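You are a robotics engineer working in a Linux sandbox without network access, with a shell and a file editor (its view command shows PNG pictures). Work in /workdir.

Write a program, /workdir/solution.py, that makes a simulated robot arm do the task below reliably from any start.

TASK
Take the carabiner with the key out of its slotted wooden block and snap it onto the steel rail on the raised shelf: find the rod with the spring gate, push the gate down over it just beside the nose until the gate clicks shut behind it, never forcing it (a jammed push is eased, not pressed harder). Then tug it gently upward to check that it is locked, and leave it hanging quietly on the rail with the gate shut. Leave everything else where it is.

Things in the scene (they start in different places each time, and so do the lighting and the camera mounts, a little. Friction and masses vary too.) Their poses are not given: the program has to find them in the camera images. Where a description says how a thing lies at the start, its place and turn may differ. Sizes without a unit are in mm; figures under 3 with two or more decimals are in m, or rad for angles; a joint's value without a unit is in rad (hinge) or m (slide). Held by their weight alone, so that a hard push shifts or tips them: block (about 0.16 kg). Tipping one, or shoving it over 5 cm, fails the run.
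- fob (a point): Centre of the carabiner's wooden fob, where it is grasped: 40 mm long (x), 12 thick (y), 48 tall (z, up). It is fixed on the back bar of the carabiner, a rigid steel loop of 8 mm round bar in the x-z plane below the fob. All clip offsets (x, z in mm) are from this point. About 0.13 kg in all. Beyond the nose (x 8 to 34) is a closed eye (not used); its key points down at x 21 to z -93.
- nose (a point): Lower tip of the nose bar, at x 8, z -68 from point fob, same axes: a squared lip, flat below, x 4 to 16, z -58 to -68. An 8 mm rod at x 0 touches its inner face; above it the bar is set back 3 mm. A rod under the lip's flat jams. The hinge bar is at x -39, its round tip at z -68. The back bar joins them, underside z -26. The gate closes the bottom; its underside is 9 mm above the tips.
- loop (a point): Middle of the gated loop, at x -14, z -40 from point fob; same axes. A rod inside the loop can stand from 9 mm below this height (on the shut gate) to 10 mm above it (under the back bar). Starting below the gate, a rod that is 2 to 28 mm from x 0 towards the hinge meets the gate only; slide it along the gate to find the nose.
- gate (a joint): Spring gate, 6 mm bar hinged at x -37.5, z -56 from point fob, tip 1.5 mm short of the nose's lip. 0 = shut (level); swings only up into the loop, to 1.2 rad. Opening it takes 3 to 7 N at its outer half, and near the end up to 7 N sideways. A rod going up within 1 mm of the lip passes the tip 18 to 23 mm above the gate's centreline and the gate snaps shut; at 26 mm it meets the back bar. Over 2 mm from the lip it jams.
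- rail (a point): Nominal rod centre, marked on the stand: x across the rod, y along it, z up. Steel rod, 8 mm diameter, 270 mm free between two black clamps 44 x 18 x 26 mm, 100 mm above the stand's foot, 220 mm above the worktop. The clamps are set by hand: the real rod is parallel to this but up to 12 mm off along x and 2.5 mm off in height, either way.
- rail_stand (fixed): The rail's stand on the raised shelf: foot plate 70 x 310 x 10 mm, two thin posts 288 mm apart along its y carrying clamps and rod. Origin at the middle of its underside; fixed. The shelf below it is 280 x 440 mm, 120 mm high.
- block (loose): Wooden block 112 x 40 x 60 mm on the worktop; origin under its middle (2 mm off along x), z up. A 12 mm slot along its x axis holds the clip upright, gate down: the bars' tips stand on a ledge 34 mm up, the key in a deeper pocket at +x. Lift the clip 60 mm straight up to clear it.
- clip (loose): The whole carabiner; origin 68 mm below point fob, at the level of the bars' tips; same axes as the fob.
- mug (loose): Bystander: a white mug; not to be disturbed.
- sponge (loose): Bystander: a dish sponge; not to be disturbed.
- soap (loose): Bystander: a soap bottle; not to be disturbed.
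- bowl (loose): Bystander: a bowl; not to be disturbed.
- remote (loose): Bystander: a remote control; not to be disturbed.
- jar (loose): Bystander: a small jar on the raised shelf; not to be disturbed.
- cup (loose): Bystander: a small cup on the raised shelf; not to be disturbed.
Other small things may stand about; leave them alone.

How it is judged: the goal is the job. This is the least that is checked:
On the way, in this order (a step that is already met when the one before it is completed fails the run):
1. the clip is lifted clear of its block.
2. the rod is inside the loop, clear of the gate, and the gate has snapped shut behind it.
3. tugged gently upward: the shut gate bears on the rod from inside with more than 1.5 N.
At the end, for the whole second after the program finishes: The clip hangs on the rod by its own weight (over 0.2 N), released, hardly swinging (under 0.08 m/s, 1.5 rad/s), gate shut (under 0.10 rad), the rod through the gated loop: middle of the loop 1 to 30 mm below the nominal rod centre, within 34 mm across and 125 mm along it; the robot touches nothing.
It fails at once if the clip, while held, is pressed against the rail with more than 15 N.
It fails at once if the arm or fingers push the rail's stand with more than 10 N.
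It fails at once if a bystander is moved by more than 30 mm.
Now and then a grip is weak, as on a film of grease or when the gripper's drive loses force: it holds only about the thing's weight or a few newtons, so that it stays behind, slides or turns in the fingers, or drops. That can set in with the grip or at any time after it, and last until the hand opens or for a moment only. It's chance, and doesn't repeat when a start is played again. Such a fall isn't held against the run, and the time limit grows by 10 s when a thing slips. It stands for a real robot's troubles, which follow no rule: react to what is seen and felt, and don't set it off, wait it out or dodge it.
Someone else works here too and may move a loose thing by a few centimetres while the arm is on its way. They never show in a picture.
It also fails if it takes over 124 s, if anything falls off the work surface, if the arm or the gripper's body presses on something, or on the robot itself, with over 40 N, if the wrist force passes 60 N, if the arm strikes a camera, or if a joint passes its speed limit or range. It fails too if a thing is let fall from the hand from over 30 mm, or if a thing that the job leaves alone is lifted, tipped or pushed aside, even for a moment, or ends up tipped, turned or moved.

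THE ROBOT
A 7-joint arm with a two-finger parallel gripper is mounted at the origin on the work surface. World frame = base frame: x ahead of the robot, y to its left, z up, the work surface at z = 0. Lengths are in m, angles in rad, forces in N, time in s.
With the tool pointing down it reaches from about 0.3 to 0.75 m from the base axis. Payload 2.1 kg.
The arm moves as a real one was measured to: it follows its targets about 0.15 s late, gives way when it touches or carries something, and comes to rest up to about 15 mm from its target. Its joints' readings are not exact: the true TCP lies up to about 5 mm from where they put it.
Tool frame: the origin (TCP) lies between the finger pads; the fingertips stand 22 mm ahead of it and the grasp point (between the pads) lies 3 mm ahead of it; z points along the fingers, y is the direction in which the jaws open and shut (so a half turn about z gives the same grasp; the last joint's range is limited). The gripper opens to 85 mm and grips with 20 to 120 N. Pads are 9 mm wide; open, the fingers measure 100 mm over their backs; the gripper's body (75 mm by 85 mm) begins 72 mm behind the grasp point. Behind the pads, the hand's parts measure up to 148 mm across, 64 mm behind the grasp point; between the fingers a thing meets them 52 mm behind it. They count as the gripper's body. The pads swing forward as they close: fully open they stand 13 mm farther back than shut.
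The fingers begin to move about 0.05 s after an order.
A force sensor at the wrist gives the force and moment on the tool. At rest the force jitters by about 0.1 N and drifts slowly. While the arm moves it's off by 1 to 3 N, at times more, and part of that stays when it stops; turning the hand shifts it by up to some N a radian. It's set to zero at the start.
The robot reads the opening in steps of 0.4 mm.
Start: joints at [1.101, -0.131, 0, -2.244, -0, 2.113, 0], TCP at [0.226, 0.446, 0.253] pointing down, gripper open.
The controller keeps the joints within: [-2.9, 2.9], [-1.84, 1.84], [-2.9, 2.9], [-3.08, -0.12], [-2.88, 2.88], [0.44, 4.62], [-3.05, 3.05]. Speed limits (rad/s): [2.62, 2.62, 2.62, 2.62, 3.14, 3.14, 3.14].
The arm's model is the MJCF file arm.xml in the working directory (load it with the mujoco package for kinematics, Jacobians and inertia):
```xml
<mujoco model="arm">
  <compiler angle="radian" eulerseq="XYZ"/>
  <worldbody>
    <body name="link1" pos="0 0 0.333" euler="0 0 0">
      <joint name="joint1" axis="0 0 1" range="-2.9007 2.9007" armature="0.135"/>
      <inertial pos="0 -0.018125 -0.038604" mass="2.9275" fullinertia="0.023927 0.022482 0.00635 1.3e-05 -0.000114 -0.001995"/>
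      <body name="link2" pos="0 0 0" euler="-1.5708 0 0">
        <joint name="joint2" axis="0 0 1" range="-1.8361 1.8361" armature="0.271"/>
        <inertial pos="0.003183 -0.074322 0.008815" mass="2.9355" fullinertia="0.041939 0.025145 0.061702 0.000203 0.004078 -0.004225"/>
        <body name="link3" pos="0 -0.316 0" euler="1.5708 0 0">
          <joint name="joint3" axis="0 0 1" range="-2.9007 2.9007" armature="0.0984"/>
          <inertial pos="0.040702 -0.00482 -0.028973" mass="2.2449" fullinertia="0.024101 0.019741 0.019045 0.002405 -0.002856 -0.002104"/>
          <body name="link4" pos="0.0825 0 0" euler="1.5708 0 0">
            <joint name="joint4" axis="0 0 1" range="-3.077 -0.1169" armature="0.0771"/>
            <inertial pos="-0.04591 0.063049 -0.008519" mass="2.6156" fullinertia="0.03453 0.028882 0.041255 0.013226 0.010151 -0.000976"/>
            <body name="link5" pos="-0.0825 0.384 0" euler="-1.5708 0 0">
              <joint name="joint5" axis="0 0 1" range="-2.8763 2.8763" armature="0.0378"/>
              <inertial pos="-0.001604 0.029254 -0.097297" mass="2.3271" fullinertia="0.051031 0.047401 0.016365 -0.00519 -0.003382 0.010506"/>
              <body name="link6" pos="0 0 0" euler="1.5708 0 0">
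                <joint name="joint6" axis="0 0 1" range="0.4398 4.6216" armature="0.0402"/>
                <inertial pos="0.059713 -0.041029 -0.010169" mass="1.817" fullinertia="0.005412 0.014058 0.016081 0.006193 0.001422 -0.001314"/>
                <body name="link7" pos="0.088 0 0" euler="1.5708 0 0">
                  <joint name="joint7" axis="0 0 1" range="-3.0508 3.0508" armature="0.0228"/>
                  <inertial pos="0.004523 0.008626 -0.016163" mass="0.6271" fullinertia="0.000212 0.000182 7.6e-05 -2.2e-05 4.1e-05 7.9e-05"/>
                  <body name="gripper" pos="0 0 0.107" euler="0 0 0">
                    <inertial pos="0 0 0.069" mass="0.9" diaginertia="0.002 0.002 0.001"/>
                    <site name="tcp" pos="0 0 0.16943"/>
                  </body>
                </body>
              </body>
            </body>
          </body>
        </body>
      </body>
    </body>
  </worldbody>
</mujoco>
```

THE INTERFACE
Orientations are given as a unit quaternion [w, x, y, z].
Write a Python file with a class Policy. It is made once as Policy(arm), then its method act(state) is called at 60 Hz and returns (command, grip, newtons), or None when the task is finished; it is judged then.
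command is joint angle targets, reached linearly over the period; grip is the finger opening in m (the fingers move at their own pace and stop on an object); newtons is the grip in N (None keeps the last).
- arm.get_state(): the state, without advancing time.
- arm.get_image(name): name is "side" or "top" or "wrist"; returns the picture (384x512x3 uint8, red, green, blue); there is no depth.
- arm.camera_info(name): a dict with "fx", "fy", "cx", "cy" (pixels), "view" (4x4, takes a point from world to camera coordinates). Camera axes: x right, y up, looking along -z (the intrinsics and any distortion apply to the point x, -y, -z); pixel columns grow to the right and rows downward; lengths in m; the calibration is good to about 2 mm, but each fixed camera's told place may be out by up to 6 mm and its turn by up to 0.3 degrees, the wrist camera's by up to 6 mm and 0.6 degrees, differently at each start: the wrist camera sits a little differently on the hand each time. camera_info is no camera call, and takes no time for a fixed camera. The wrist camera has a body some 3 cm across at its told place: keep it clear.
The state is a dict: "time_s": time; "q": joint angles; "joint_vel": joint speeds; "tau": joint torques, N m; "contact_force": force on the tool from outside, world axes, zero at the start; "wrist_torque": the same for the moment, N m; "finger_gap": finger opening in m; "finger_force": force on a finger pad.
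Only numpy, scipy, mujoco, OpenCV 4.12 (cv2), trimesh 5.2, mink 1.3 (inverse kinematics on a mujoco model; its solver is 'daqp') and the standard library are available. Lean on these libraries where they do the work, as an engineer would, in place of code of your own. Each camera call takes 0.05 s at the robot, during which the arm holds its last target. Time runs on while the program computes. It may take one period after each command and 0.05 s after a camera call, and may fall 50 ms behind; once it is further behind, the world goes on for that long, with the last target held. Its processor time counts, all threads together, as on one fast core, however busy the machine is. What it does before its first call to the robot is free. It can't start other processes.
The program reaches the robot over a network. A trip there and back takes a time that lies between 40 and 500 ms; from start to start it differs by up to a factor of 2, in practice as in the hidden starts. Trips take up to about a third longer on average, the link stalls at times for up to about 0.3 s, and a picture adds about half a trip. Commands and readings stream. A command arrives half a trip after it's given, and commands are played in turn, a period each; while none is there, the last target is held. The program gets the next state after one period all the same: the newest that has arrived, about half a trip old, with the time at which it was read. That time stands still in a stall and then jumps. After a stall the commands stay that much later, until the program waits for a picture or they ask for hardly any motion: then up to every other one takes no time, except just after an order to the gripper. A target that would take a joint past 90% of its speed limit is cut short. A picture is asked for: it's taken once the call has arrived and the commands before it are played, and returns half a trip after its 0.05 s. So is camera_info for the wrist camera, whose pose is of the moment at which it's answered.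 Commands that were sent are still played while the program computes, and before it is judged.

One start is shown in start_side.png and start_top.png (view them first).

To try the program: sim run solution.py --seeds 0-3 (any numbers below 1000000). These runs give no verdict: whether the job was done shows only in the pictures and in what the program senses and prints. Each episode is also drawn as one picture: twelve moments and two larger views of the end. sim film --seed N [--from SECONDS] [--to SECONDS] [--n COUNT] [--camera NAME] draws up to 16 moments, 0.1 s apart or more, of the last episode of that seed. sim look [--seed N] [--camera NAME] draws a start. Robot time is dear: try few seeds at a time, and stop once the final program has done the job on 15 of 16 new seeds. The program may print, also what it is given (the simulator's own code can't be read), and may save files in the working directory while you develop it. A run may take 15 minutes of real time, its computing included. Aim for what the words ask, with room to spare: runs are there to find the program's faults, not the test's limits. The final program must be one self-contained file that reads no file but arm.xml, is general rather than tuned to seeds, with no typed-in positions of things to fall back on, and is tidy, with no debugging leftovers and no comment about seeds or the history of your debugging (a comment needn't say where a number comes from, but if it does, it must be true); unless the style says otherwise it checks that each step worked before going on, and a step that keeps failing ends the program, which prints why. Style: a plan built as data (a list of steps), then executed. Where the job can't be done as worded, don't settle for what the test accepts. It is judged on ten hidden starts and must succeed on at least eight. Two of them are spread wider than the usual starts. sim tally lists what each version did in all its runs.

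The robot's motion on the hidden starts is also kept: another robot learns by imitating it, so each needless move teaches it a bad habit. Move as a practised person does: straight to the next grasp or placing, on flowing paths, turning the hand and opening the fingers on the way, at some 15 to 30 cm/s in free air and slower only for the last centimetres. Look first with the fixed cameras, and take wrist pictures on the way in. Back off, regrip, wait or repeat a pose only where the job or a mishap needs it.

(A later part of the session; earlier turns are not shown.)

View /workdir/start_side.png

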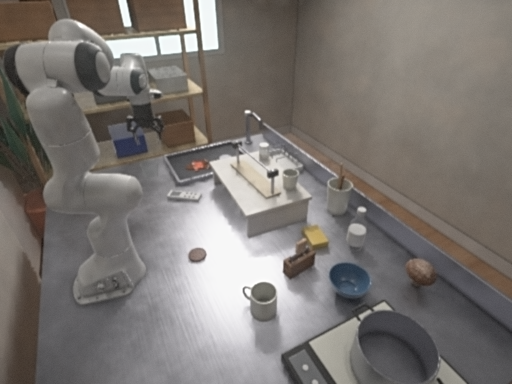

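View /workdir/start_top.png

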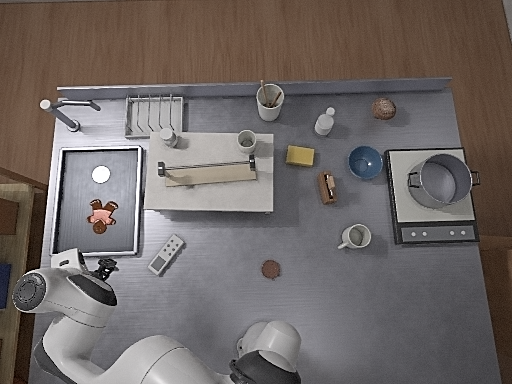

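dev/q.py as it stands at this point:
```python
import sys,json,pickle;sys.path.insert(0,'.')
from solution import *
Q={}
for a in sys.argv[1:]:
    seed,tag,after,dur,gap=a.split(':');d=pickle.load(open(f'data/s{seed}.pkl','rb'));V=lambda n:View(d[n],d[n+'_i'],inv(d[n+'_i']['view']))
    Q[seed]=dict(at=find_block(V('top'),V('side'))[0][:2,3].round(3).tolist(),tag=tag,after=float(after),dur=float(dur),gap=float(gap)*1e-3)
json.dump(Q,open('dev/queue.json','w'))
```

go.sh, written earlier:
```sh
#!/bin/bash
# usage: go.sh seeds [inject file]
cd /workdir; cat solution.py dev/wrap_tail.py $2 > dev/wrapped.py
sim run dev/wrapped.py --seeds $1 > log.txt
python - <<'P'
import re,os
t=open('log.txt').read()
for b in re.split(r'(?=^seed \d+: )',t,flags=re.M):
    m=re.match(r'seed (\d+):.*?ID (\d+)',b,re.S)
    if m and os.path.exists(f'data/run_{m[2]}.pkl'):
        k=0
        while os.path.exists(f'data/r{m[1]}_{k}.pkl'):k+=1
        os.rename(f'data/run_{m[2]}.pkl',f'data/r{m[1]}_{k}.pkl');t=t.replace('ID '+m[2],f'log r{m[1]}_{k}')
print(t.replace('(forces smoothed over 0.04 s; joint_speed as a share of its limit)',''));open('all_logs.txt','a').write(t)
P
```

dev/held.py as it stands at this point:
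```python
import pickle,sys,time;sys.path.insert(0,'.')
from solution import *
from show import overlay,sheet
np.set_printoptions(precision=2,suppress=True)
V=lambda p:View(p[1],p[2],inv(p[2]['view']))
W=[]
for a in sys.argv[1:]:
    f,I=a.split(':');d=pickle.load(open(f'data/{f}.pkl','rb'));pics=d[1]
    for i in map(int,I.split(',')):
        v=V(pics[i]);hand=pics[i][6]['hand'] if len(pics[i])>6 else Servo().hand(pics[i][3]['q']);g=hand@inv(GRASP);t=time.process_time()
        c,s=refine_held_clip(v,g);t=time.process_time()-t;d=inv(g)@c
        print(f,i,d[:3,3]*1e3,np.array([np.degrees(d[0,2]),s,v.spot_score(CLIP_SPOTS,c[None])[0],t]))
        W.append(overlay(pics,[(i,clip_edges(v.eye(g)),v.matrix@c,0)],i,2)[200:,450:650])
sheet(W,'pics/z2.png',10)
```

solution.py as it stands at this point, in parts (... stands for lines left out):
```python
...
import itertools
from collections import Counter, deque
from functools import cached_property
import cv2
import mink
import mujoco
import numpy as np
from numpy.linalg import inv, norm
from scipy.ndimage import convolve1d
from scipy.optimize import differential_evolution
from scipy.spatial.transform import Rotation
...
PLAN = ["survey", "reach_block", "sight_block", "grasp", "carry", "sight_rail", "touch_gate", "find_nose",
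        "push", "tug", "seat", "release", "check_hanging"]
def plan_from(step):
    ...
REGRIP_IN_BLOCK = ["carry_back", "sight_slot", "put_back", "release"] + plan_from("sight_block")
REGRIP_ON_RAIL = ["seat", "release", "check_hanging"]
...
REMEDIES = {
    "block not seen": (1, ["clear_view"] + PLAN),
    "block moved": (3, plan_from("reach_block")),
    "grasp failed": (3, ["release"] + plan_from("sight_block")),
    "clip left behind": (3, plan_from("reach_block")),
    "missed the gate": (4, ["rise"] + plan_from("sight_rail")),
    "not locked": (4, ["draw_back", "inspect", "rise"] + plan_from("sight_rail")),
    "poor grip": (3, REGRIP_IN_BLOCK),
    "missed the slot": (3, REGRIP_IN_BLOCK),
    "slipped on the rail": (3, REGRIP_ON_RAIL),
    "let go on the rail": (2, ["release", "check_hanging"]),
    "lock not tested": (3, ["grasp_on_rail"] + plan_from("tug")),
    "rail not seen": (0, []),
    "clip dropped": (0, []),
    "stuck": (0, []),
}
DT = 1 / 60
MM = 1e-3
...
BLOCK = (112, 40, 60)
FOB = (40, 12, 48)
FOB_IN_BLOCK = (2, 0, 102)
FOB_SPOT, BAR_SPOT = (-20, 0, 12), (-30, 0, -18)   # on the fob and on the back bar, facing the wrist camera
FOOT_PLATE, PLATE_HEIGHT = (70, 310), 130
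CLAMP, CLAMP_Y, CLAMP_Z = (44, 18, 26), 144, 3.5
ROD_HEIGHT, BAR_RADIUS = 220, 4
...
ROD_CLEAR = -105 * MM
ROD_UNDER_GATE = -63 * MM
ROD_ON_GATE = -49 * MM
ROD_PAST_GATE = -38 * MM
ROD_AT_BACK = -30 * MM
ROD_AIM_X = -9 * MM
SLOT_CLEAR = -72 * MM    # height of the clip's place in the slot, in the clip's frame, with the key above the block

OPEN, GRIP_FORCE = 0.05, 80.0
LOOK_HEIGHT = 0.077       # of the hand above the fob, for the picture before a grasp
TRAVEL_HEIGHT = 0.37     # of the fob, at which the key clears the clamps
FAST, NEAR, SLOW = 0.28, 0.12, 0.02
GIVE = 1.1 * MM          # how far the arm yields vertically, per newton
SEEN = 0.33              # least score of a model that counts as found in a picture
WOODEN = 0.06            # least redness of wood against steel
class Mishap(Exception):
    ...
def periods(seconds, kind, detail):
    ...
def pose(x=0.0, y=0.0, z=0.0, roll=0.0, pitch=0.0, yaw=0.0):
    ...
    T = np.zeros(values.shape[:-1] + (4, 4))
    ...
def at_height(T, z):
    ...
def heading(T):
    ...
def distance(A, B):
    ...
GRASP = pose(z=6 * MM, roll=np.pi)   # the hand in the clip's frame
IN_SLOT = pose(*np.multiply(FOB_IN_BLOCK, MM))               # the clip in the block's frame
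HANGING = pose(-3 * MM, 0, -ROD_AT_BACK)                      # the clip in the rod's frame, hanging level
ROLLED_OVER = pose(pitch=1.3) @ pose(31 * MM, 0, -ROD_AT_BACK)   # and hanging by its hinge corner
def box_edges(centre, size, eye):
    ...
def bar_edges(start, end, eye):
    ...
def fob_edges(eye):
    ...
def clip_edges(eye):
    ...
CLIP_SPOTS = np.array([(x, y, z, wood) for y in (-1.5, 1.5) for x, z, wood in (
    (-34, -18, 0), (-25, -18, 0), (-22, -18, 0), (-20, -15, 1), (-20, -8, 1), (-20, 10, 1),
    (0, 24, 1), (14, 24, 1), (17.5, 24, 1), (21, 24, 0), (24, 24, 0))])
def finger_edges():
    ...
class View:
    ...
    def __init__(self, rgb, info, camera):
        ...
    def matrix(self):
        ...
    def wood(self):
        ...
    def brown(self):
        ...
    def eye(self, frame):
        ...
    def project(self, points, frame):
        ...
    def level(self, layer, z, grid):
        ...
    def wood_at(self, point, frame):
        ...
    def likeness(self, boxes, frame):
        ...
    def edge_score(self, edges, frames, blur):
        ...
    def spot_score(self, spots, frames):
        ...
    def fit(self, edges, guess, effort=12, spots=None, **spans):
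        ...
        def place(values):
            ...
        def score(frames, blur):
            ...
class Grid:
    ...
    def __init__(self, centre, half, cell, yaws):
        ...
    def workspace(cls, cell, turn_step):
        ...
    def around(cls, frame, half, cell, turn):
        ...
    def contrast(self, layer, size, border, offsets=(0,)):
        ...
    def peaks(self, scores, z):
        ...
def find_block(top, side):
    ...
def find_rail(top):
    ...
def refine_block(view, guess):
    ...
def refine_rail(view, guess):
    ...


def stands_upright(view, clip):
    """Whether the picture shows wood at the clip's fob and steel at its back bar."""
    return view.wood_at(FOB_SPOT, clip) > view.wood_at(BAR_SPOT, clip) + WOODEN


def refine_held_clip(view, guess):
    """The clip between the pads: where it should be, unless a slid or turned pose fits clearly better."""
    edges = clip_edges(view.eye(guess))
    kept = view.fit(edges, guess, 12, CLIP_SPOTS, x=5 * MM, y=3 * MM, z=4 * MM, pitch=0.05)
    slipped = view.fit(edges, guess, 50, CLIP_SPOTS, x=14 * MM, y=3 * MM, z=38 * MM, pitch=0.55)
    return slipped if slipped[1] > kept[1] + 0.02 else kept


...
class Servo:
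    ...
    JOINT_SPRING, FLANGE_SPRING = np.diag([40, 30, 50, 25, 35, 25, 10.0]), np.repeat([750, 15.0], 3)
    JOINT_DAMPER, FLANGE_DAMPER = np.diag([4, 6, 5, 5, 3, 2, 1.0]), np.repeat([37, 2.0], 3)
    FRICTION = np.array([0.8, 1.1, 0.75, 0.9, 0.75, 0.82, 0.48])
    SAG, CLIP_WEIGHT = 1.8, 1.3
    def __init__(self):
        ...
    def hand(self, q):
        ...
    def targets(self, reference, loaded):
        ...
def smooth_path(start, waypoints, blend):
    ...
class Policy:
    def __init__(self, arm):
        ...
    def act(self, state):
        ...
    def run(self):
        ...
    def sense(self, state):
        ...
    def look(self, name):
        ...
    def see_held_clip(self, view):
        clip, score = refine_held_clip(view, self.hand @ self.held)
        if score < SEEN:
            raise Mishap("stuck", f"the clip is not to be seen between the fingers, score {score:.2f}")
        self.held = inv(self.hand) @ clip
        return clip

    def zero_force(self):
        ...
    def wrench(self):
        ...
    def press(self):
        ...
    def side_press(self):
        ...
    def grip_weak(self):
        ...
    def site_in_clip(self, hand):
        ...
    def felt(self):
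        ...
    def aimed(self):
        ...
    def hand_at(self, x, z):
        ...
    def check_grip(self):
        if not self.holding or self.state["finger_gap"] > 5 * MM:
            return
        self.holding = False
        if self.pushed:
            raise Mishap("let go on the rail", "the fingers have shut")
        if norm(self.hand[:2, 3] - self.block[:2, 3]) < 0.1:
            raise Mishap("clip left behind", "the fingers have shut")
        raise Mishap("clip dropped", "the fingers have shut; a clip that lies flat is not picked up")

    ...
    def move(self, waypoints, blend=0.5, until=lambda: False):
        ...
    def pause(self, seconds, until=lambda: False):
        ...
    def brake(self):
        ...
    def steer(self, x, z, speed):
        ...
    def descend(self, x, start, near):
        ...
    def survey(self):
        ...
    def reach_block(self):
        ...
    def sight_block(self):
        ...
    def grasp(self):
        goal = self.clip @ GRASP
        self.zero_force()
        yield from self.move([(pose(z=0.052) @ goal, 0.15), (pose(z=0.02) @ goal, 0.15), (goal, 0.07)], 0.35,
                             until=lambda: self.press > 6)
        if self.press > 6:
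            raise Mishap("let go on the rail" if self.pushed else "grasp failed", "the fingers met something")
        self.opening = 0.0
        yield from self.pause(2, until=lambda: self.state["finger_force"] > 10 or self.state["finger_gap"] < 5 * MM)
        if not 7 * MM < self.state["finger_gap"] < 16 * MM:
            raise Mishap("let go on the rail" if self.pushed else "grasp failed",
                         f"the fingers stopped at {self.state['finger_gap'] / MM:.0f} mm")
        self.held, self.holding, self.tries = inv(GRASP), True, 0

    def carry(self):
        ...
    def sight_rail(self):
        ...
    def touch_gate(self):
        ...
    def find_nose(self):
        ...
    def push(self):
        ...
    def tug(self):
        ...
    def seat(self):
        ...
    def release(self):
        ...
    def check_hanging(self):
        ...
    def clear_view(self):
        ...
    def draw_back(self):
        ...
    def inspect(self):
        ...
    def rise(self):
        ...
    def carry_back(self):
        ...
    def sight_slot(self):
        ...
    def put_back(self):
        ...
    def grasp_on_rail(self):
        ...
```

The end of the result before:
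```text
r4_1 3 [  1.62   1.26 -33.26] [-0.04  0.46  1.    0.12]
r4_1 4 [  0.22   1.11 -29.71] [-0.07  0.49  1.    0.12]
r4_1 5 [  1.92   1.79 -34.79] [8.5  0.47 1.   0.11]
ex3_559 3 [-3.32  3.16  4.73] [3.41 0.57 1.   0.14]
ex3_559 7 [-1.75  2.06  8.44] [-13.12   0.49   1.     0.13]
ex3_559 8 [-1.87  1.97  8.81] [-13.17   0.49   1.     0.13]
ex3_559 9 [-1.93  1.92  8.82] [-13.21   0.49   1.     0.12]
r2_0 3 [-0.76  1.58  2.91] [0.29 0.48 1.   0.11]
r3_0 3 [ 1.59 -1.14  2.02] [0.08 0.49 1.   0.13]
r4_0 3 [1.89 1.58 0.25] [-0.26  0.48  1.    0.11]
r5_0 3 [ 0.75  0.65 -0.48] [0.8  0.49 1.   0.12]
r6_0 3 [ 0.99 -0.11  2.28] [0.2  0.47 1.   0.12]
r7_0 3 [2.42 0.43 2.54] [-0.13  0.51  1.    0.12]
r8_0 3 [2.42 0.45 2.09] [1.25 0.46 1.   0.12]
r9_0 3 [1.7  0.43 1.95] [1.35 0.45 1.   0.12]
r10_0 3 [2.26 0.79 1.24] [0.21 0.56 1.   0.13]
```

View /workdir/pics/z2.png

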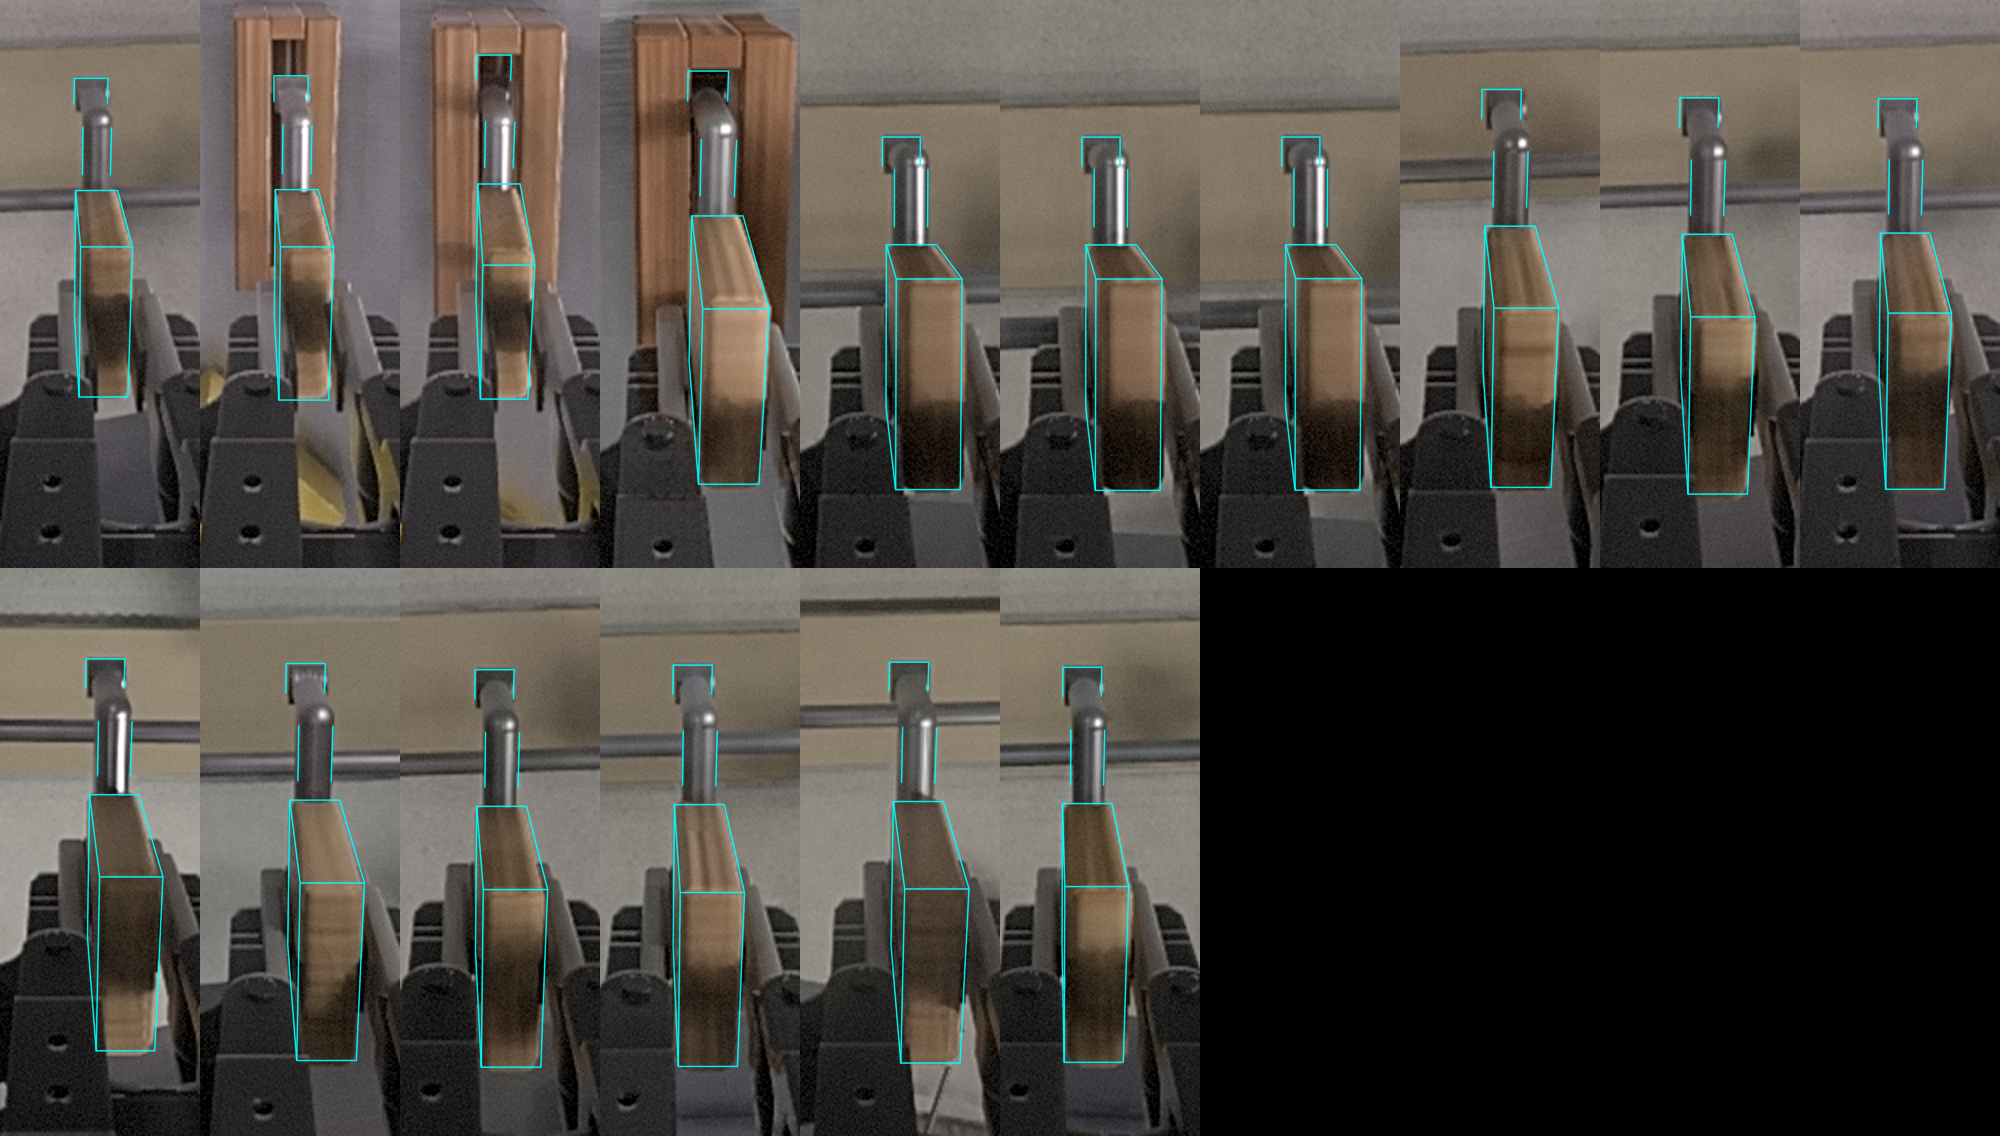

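```bash
cd /workdir; python - <<'E'
s=open('solution.py').read()
def rep(a,b):
    global s
    assert a in s,a
    s=s.replace(a,b)
rep('def refine_held_clip(view, guess):','def refine_held_clip(view, guess, hand):')
rep('slipped = view.fit(edges, guess, 50','slipped = view.fit(edges, hand @ inv(GRASP), 50')
rep('refine_held_clip(view, self.hand @ self.held)','refine_held_clip(view, self.hand @ self.held, self.hand)')
rep('self.state["finger_gap"] > 5 * MM','self.state["finger_gap"] > EMPTY')
rep('self.state["finger_gap"] < 5 * MM','self.state["finger_gap"] < EMPTY')
rep('OPEN, GRIP_FORCE = 0.05, 80.0','OPEN, EMPTY, GRIP_FORCE = 50 * MM, 3 * MM, 80.0')
open('solution.py','w').write(s)
E
sed -i 's/refine_held_clip(v,g)/refine_held_clip(v,g,hand)/' dev/held.py
python dev/q.py 7:find_nose:0:30:11.75 8:push:0:30:11.9 9:tug:0.2:30:11.95; dev/go.sh 7-9 dev/inj.py | grep -v drawn | grep -v "fit sight_block"
```

```text
seed 7: ran (21.9 s, 0.53 s of it while the program computed)
  peaks : {'wrist_N': 6.04, 'joint_speed': 0.3}
  printed:
    log r7_1
    INJECT {'at': [0.44, -0.17], 'tag': 'find_nose', 'after': 0.0, 'dur': 30.0, 'gap': 0.01175}
       fit sight_rail 26 [0.3 3.5 2.7] [ 0.   0.  -1.2] 0.48
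       fit sight_rail 14 [ 1.9 -0.1 -0.3] [-0.  -0.1  0. ] 0.51
       fit sight_rail 14 [ 2.  -0.1 -0.3] [ 0.  -0.2  0. ] 0.51
       fit check_hanging 14 [ 1.3 -1.1  0. ] [-1.  -1.2 -0. ] 0.53
    Done: the clip is locked and hangs on the rail.
    survey 0.0, reach_block 0.8, sight_block 4.5, grasp 5.1, carry 6.7, sight_rail 10.0, touch_gate 10.4, find_nose 12.5, push 14.0, tug 16.4, seat 17.7, release 18.8, check_hanging 19.9
    peak {'touch_gate': 1.5, 'find_nose': 4.6, 'push': 4.4, 'tug': 5.4, 'seat': 4.1}
    shift [('find_nose', [0.0, -3.6]), ('push', [0.0, 0.0])]
    WEAK 13.0(find_nose)-18.7(seat) median 8.7
seed 8: ran (21.41 s, 0.48 s of it while the program computed)
  peaks : {'wrist_N': 5.19, 'joint_speed': 0.33}
  printed:
    log r8_1
    INJECT {'at': [0.46, -0.26], 'tag': 'push', 'after': 0.0, 'dur': 30.0, 'gap': 0.0119}
       fit sight_rail 26 [-3.1  3.7  0.6] [0. 0. 0.] 0.49
       fit sight_rail 14 [1.2 0.3 0.5] [-0.   0.2  0. ] 0.47
       fit sight_rail 14 [ 2.7  0.4 -1.4] [0.  1.9 0. ] 0.48
       fit check_hanging 14 [-1.  -1.5  0. ] [-0.5 -1.4 -0. ] 0.48
    Done: the clip is locked and hangs on the rail.
    survey 0.0, reach_block 0.8, sight_block 4.8, grasp 5.4, carry 7.0, sight_rail 10.7, touch_gate 11.0, find_nose 12.7, push 13.9, tug 15.8, seat 17.1, release 18.2, check_hanging 19.4
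    peak {'touch_gate': 1.9, 'find_nose': 3.9, 'push': 4.0, 'tug': 3.2, 'seat': 3.8}
    shift [('find_nose', [-0.0, -2.4]), ('push', [1.4, 0.0])]
    WEAK 14.2(push)-18.2(seat) median 3.4
seed 9: ran (28.07 s, 0.59 s of it while the program computed)
  peaks : {'wrist_N': 5.77, 'joint_speed': 0.28}
  printed:
    log r9_1
    INJECT {'at': [0.505, -0.245], 'tag': 'tug', 'after': 0.2, 'dur': 30.0, 'gap': 0.011949999999999999}
       fit sight_rail 26 [-1.4  5.1  1.5] [ 0.   0.  -0.1] 0.47
       fit sight_rail 14 [ 0.9  0.3 -0.2] [ 0.   1.1 -0. ] 0.45
       fit sight_rail 14 [ 1.8  0.4 -2. ] [ 0.   1.8 -0. ] 0.45
    17.2 s, tug: not locked (the tug met too little resistance)
       fit inspect 14 [-1.8 -1.4 -0.3] [-0.  -0.2  0. ] 0.21
       fit inspect 14 [  0.9   0.1 -27.3] [-0.   3.5 -0. ] 0.44
    18.8 s, inspect: slipped on the rail (the rod is inside the loop)
       fit check_hanging 14 [-1.9 -2.   0. ] [-0.7 -4.2 -0. ] 0.46
    21.3 s, check_hanging: lock not tested (the clip hangs on the rail)
       fit check_hanging 14 [-0.6 -2.5  0. ] [-1.2 -3.9 -0. ] 0.44
    Done: the clip is locked and hangs on the rail.
    survey 0.0, reach_block 0.7, sight_block 4.7, grasp 5.1, carry 6.6, sight_rail 10.4, touch_gate 10.7, find_nose 12.3, push 13.4, tug 15.2, draw_back 17.3, inspect 18.4, seat 18.8, release 19.8, check_hanging 20.8, grasp_on_rail 21.3, grasp 21.3, tug 22.9, seat 24.2, release 25.1, check_hanging 26.2
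    peak {'touch_gate': 1.9, 'find_nose': 4.0, 'push': 4.5, 'tug': 4.5, 'draw_back': 1.6, 'seat': 4.4}
    shift [('find_nose', [0.0, -2.0]), ('push', [1.3, 0.0])]
    WEAK 15.6(tug)-19.8(seat) median 1.1
3 run
```

```bash
cd /workdir; cat >> dev/inj.py <<'E'
_fb=find_block
def find_block(a,b):
    p,s=_fb(a,b);k=min(_q,key=lambda k:norm(np.array(_q[k]['at'])-p[:2,3]));_st['sc']=_q[k];print('INJECT',_q[k]);k=int(k)
    return pose(.033*np.cos(k*2.),.033*np.sin(k*2.))@p@pose(yaw=.25*(-1)**k),s
E
python dev/q.py 10:find_nose:0:30:11.935 11:push:0:30:11.94 12:push:0.6:30:11.95 13:touch_gate:0.5:30:11.945; dev/go.sh 10-13 dev/inj.py | grep -v drawn
```

```text
seed 10: ran (45.05 s, 1.27 s of it while the program computed)
  peaks : {'wrist_N': 7.33, 'joint_speed': 0.28}
  printed:
    log r10_1
    INJECT {'at': [0.48, -0.21], 'tag': 'find_nose', 'after': 0.0, 'dur': 30.0, 'gap': 0.011935000000000001}
       fit sight_block 12 [0.5 4.2 1.6] [-0. -0.  0.] 0.47
       fit sight_block 4 [-1.2 -0.1 -0.8] [ 0.   0.  -2.5] 0.66
       fit sight_block 9 [-0.1  0.3  0. ] [-1.2  0.   0. ] 0.55
       fit sight_rail 26 [-1.1  1.3 -1. ] [ 0.   0.  -0.2] 0.49
       fit sight_rail 14 [ 1.   0.3 -0.5] [-0.  -0.4 -0. ] 0.55
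       fit sight_rail 14 [ 2.2  0.3 -3.4] [-0. -0. -0.] 0.56
    13.8 s, find_nose: missed the gate (the nose was not felt where it should be)
       fit sight_rail 26 [-1.6  1.3 -3. ] [0.  0.  0.5] 0.47
       fit sight_rail 14 [ 3.3  0.9 -2.3] [ 0.  -2.8  0. ] 0.47
       fit sight_rail 14 [ 4.4  0.7 -3.9] [-0.  -8.8  0. ] 0.57
    15.2 s, sight_rail: poor grip (1 failed tries, 2 N on the pads)
       fit sight_slot 7 [-1.2  0.3 -3.9] [0.  0.  0.9] 0.37
       fit sight_slot 14 [-0.7  0.4  2.1] [0.  0.2 0. ] 0.60
       fit sight_slot 14 [2.4 0.9 0.3] [-0.  -8.8  0. ] 0.61
       fit put_back 14 [0.4 0.1 0.2] [0.  0.5 0. ] 0.58
       fit put_back 14 [ 3.6  1.2 -1.2] [-0. -8.  0.] 0.58
    22.8 s, put_back: missed the slot (the clip stands 25 mm too high)
       fit sight_slot 4 [ 1.5  0.2 -1.4] [ 0.   0.  -1.4] 0.64
       fit sight_slot 14 [-0.1 -0.3  0.6] [ 0.  -0.2  0. ] 0.61
       fit sight_slot 14 [2.3 0.7 1.2] [-0.  -9.4  0. ] 0.61
       fit put_back 14 [-1.3  0.3  2.9] [-0.   2.2  0. ] 0.49
       fit put_back 14 [2.6 1.2 0.2] [ 0.   1.3 -0. ] 0.60
       fit sight_block 7 [ 2.5  0.3 -2.7] [0.  0.  0.2] 0.56
       fit sight_block 11 [1.5 0.1 0. ] [-1. -0.  0.] 0.54
       fit sight_rail 26 [-0.   3.1 -0.7] [ 0.   0.  -0.5] 0.50
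       fit sight_rail 14 [ 2.1  0.7 -0.2] [ 0.  -0.1 -0. ] 0.55
       fit sight_rail 14 [ 3.1  0.8 -2.1] [ 0.   0.3 -0. ] 0.55
       fit check_hanging 14 [-1.8 -0.5  0. ] [-0.9 -1.6 -0. ] 0.57
    Done: the clip is locked and hangs on the rail.
    survey 0.0, reach_block 0.8, sight_block 4.5, grasp 4.9, carry 6.8, sight_rail 10.1, touch_gate 10.5, find_nose 12.0, rise 13.9, sight_rail 14.8, carry_back 15.2, sight_slot 19.0, put_back 19.4, carry_back 22.8, sight_slot 23.8, put_back 24.2, release 28.4, sight_block 29.6, grasp 30.0, carry 31.6, sight_rail 34.9, touch_gate 35.4, find_nose 36.9, push 38.0, tug 39.8, seat 41.0, release 42.0, check_hanging 43.1
    peak {'touch_gate': 1.5, 'find_nose': 4.2, 'rise': 2.5, 'carry_back': 2.6, 'put_back': 8.9, 'push': 4.1, 'tug': 5.2, 'seat': 4.3}
    shift [('find_nose', [0.0, 0.6]), ('find_nose', [0.0, -0.8]), ('push', [1.1, 0.0])]
    WEAK 12.3(find_nose)-31.6(carry) median 2.2
seed 11: ran (38.4 s, 0.82 s of it while the program computed)
  peaks : {'wrist_N': 7.12, 'joint_speed': 0.36}
  printed:
    log r11_0
    INJECT {'at': [0.385, -0.295], 'tag': 'push', 'after': 0.0, 'dur': 30.0, 'gap': 0.01194}
       fit sight_block 12 [ 4.8 -2.6  5.6] [-0. -0. -0.] 0.45
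       fit sight_block 7 [ 8.8 -0.6  6.7] [0.  0.  2.3] 0.44
       fit sight_block 11 [3.4 1.3 0. ] [-2.3  0.   0. ] 0.59
       fit sight_rail 26 [-1.4  0.3  0.5] [ 0.   0.  -0.3] 0.49
       fit sight_rail 14 [ 2.8  0.1 -2.1] [ 0.  -2.2 -0. ] 0.46
       fit sight_rail 14 [ 6.5  0.3 -8.8] [-0.  -0.4 -0. ] 0.50
    19.3 s, tug: not locked (the tug met too little resistance)
       fit inspect 14 [-6.2 -1.6 -4.8] [-0. -2. -0.] 0.39
       fit inspect 14 [  7.    0.3 -32.2] [ 0.  -0.6 -0. ] 0.53
    21.1 s, inspect: slipped on the rail (the rod is inside the loop)
       fit check_hanging 14 [-3.2 -0.8  0. ] [ 0.6 -4.9  0. ] 0.52
    23.8 s, check_hanging: lock not tested (the clip hangs on the rail)
    31.5 s, seat: not locked (the back bar did not come to rest on the rod)
       fit inspect 14 [-1.  -0.4 -5. ] [-0.  -3.5  0. ] 0.44
       fit inspect 14 [  3.4   0.6 -13.9] [ 0. -2.  0.] 0.52
    34.3 s, inspect: slipped on the rail (the rod is inside the loop)
       fit check_hanging 14 [-3.7 -0.9  0. ] [ 0.6 -5.6  0. ] 0.52
    Done: the clip is locked and hangs on the rail.
    survey 0.0, reach_block 1.0, sight_block 5.1, grasp 5.6, carry 7.5, sight_rail 11.1, touch_gate 11.6, find_nose 13.6, push 15.0, tug 17.1, draw_back 19.4, inspect 20.6, seat 21.1, release 22.3, check_hanging 23.3, grasp_on_rail 23.8, grasp 23.8, tug 25.5, seat 27.5, draw_back 31.5, inspect 33.9, seat 34.3, release 35.3, check_hanging 36.4
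    peak {'touch_gate': 2.1, 'find_nose': 4.2, 'push': 4.2, 'tug': 4.0, 'draw_back': 8.8, 'seat': 9.2}
    shift [('find_nose', [-0.0, -2.8]), ('push', [0.7, 0.0])]
    WEAK 15.4(push)-27.3(tug) median 1.6
seed 12: ran (28.36 s, 0.68 s of it while the program computed)
  peaks : {'wrist_N': 5.26, 'joint_speed': 0.33}
  printed:
    log r12_0
    INJECT {'at': [0.535, -0.15], 'tag': 'push', 'after': 0.6, 'dur': 30.0, 'gap': 0.011949999999999999}
       fit sight_block 12 [-2.2 -0.8 -0.1] [ 0. -0. -0.] 0.53
       fit sight_block 9 [ 0.5 -3.7  1.8] [ 0.   0.  -4.6] 0.59
       fit sight_block 11 [ 1.6 -0.1  0. ] [-0.7  0.  -0. ] 0.43
       fit sight_rail 26 [-2.2  2.8  4.6] [ 0.   0.  -0.4] 0.33
       fit sight_rail 14 [-0.5 -0.3 -0.6] [-0.   0.4 -0. ] 0.55
       fit sight_rail 14 [-0.2 -0.3 -1.3] [ 0.   0.4 -0. ] 0.55
    17.8 s, tug: not locked (the tug met too little resistance)
       fit inspect 14 [-3.9 -1.3 -1.2] [-0.   0.6  0. ] 0.32
       fit inspect 14 [  1.2  -0.5 -28.5] [ 0.   3.5 -0. ] 0.58
    19.3 s, inspect: slipped on the rail (the rod is inside the loop)
       fit check_hanging 14 [-4.5 -2.6  0. ] [-0.6  3.2  0. ] 0.58
    21.5 s, check_hanging: lock not tested (the clip hangs on the rail)
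       fit check_hanging 14 [-1.7 -2.5  0. ] [-0.3  1.8  0. ] 0.58
    Done: the clip is locked and hangs on the rail.
    survey 0.0, reach_block 0.8, sight_block 4.6, grasp 5.1, carry 6.9, sight_rail 10.0, touch_gate 10.3, find_nose 12.1, push 13.9, tug 15.8, draw_back 17.8, inspect 18.9, seat 19.3, release 20.1, check_hanging 21.1, grasp_on_rail 21.5, grasp 21.5, tug 23.1, seat 24.4, release 25.3, check_hanging 26.5
    peak {'touch_gate': 2.6, 'find_nose': 5.2, 'push': 4.3, 'tug': 4.2, 'draw_back': 1.1, 'seat': 3.8}
    shift [('find_nose', [0.0, -2.4]), ('push', [-5.7, 0.0])]
    WEAK 14.8(push)-23.1(tug) median 1.2
seed 13: ran (31.2 s, 0.91 s of it while the program computed)
  peaks : {'wrist_N': 3.88, 'joint_speed': 0.3}
  printed:
    log r13_0
    INJECT {'at': [0.455, -0.17], 'tag': 'touch_gate', 'after': 0.5, 'dur': 30.0, 'gap': 0.011945}
       fit sight_block 12 [-0.1 -3.9  2.3] [ 0.  0. -0.] 0.48
       fit sight_block 7 [-1.   0.1  0.9] [ 0.   0.  -1.8] 0.56
    4.8 s, sight_block: block moved (by 47 mm)
       fit sight_block 7 [-0.2  0.8  0.7] [ 0.   0.  -0.1] 0.51
       fit sight_block 11 [1.7 0.4 0. ] [-0.6  0.  -0. ] 0.54
       fit sight_rail 26 [0.9 2.4 4.8] [ 0.   0.  -0.6] 0.46
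       fit sight_rail 14 [ 1.6  0.1 -0.2] [0.  1.3 0. ] 0.46
       fit sight_rail 14 [ 1.8  0.2 -1.1] [ 0.   1.6 -0. ] 0.46
    15.6 s, find_nose: missed the gate (the nose was not felt where it should be)
       fit sight_rail 26 [-2.5  4.7  5.3] [0.  0.  0.1] 0.45
       fit sight_rail 14 [ 4.4  0.  -1.8] [ 0.  -2.9  0. ] 0.39
       fit sight_rail 14 [ 3.7 -0.1 -0.4] [-0.  -8.2 -0. ] 0.46
    17.0 s, sight_rail: poor grip (1 failed tries, 2 N on the pads)
       fit sight_slot 7 [ 3.3 -2.2  5.2] [0.  0.  0.2] 0.34
       fit sight_slot 14 [-0.6 -0.   1.2] [ 0.   0.5 -0. ] 0.52
       fit sight_slot 14 [ 2.  -0.2  3. ] [ 0.  -8.1  0. ] 0.52
       fit put_back 14 [-1.4  0.6  2.8] [ 0.   3.2 -0. ] 0.48
       fit put_back 14 [2.3 0.6 1.7] [ 0.  -2.9 -0. ] 0.51
       fit sight_block 7 [-0.1 -0.5  1.6] [0.  0.  0.8] 0.62
    28.3 s, sight_block: block moved (by 64 mm)
       fit sight_block 7 [-0.6  0.7  0.8] [0.  0.  0.3] 0.51
       fit sight_block 11 [ 1.1 -1.9  0. ] [ 3.7 -0.   0. ] 0.55
    29.7 s, sight_block: clip dropped (it does not stand in its block)
    Giving up: clip dropped, 1 time(s).
    survey 0.0, reach_block 0.8, sight_block 4.4, reach_block 4.8, sight_block 5.8, grasp 6.2, carry 7.9, sight_rail 11.3, touch_gate 11.7, find_nose 13.3, rise 15.6, sight_rail 16.5, carry_back 17.0, sight_slot 20.9, put_back 21.4, release 26.6, sight_block 27.9, reach_block 28.3, sight_block 29.3
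    peak {'touch_gate': 1.8, 'find_nose': 3.8, 'rise': 1.9, 'carry_back': 3.1, 'put_back': 4.6}
    shift [('find_nose', [0.0, -3.0])]
    WEAK 12.6(touch_gate)-26.1(put_back) median 1.7
4 run
```

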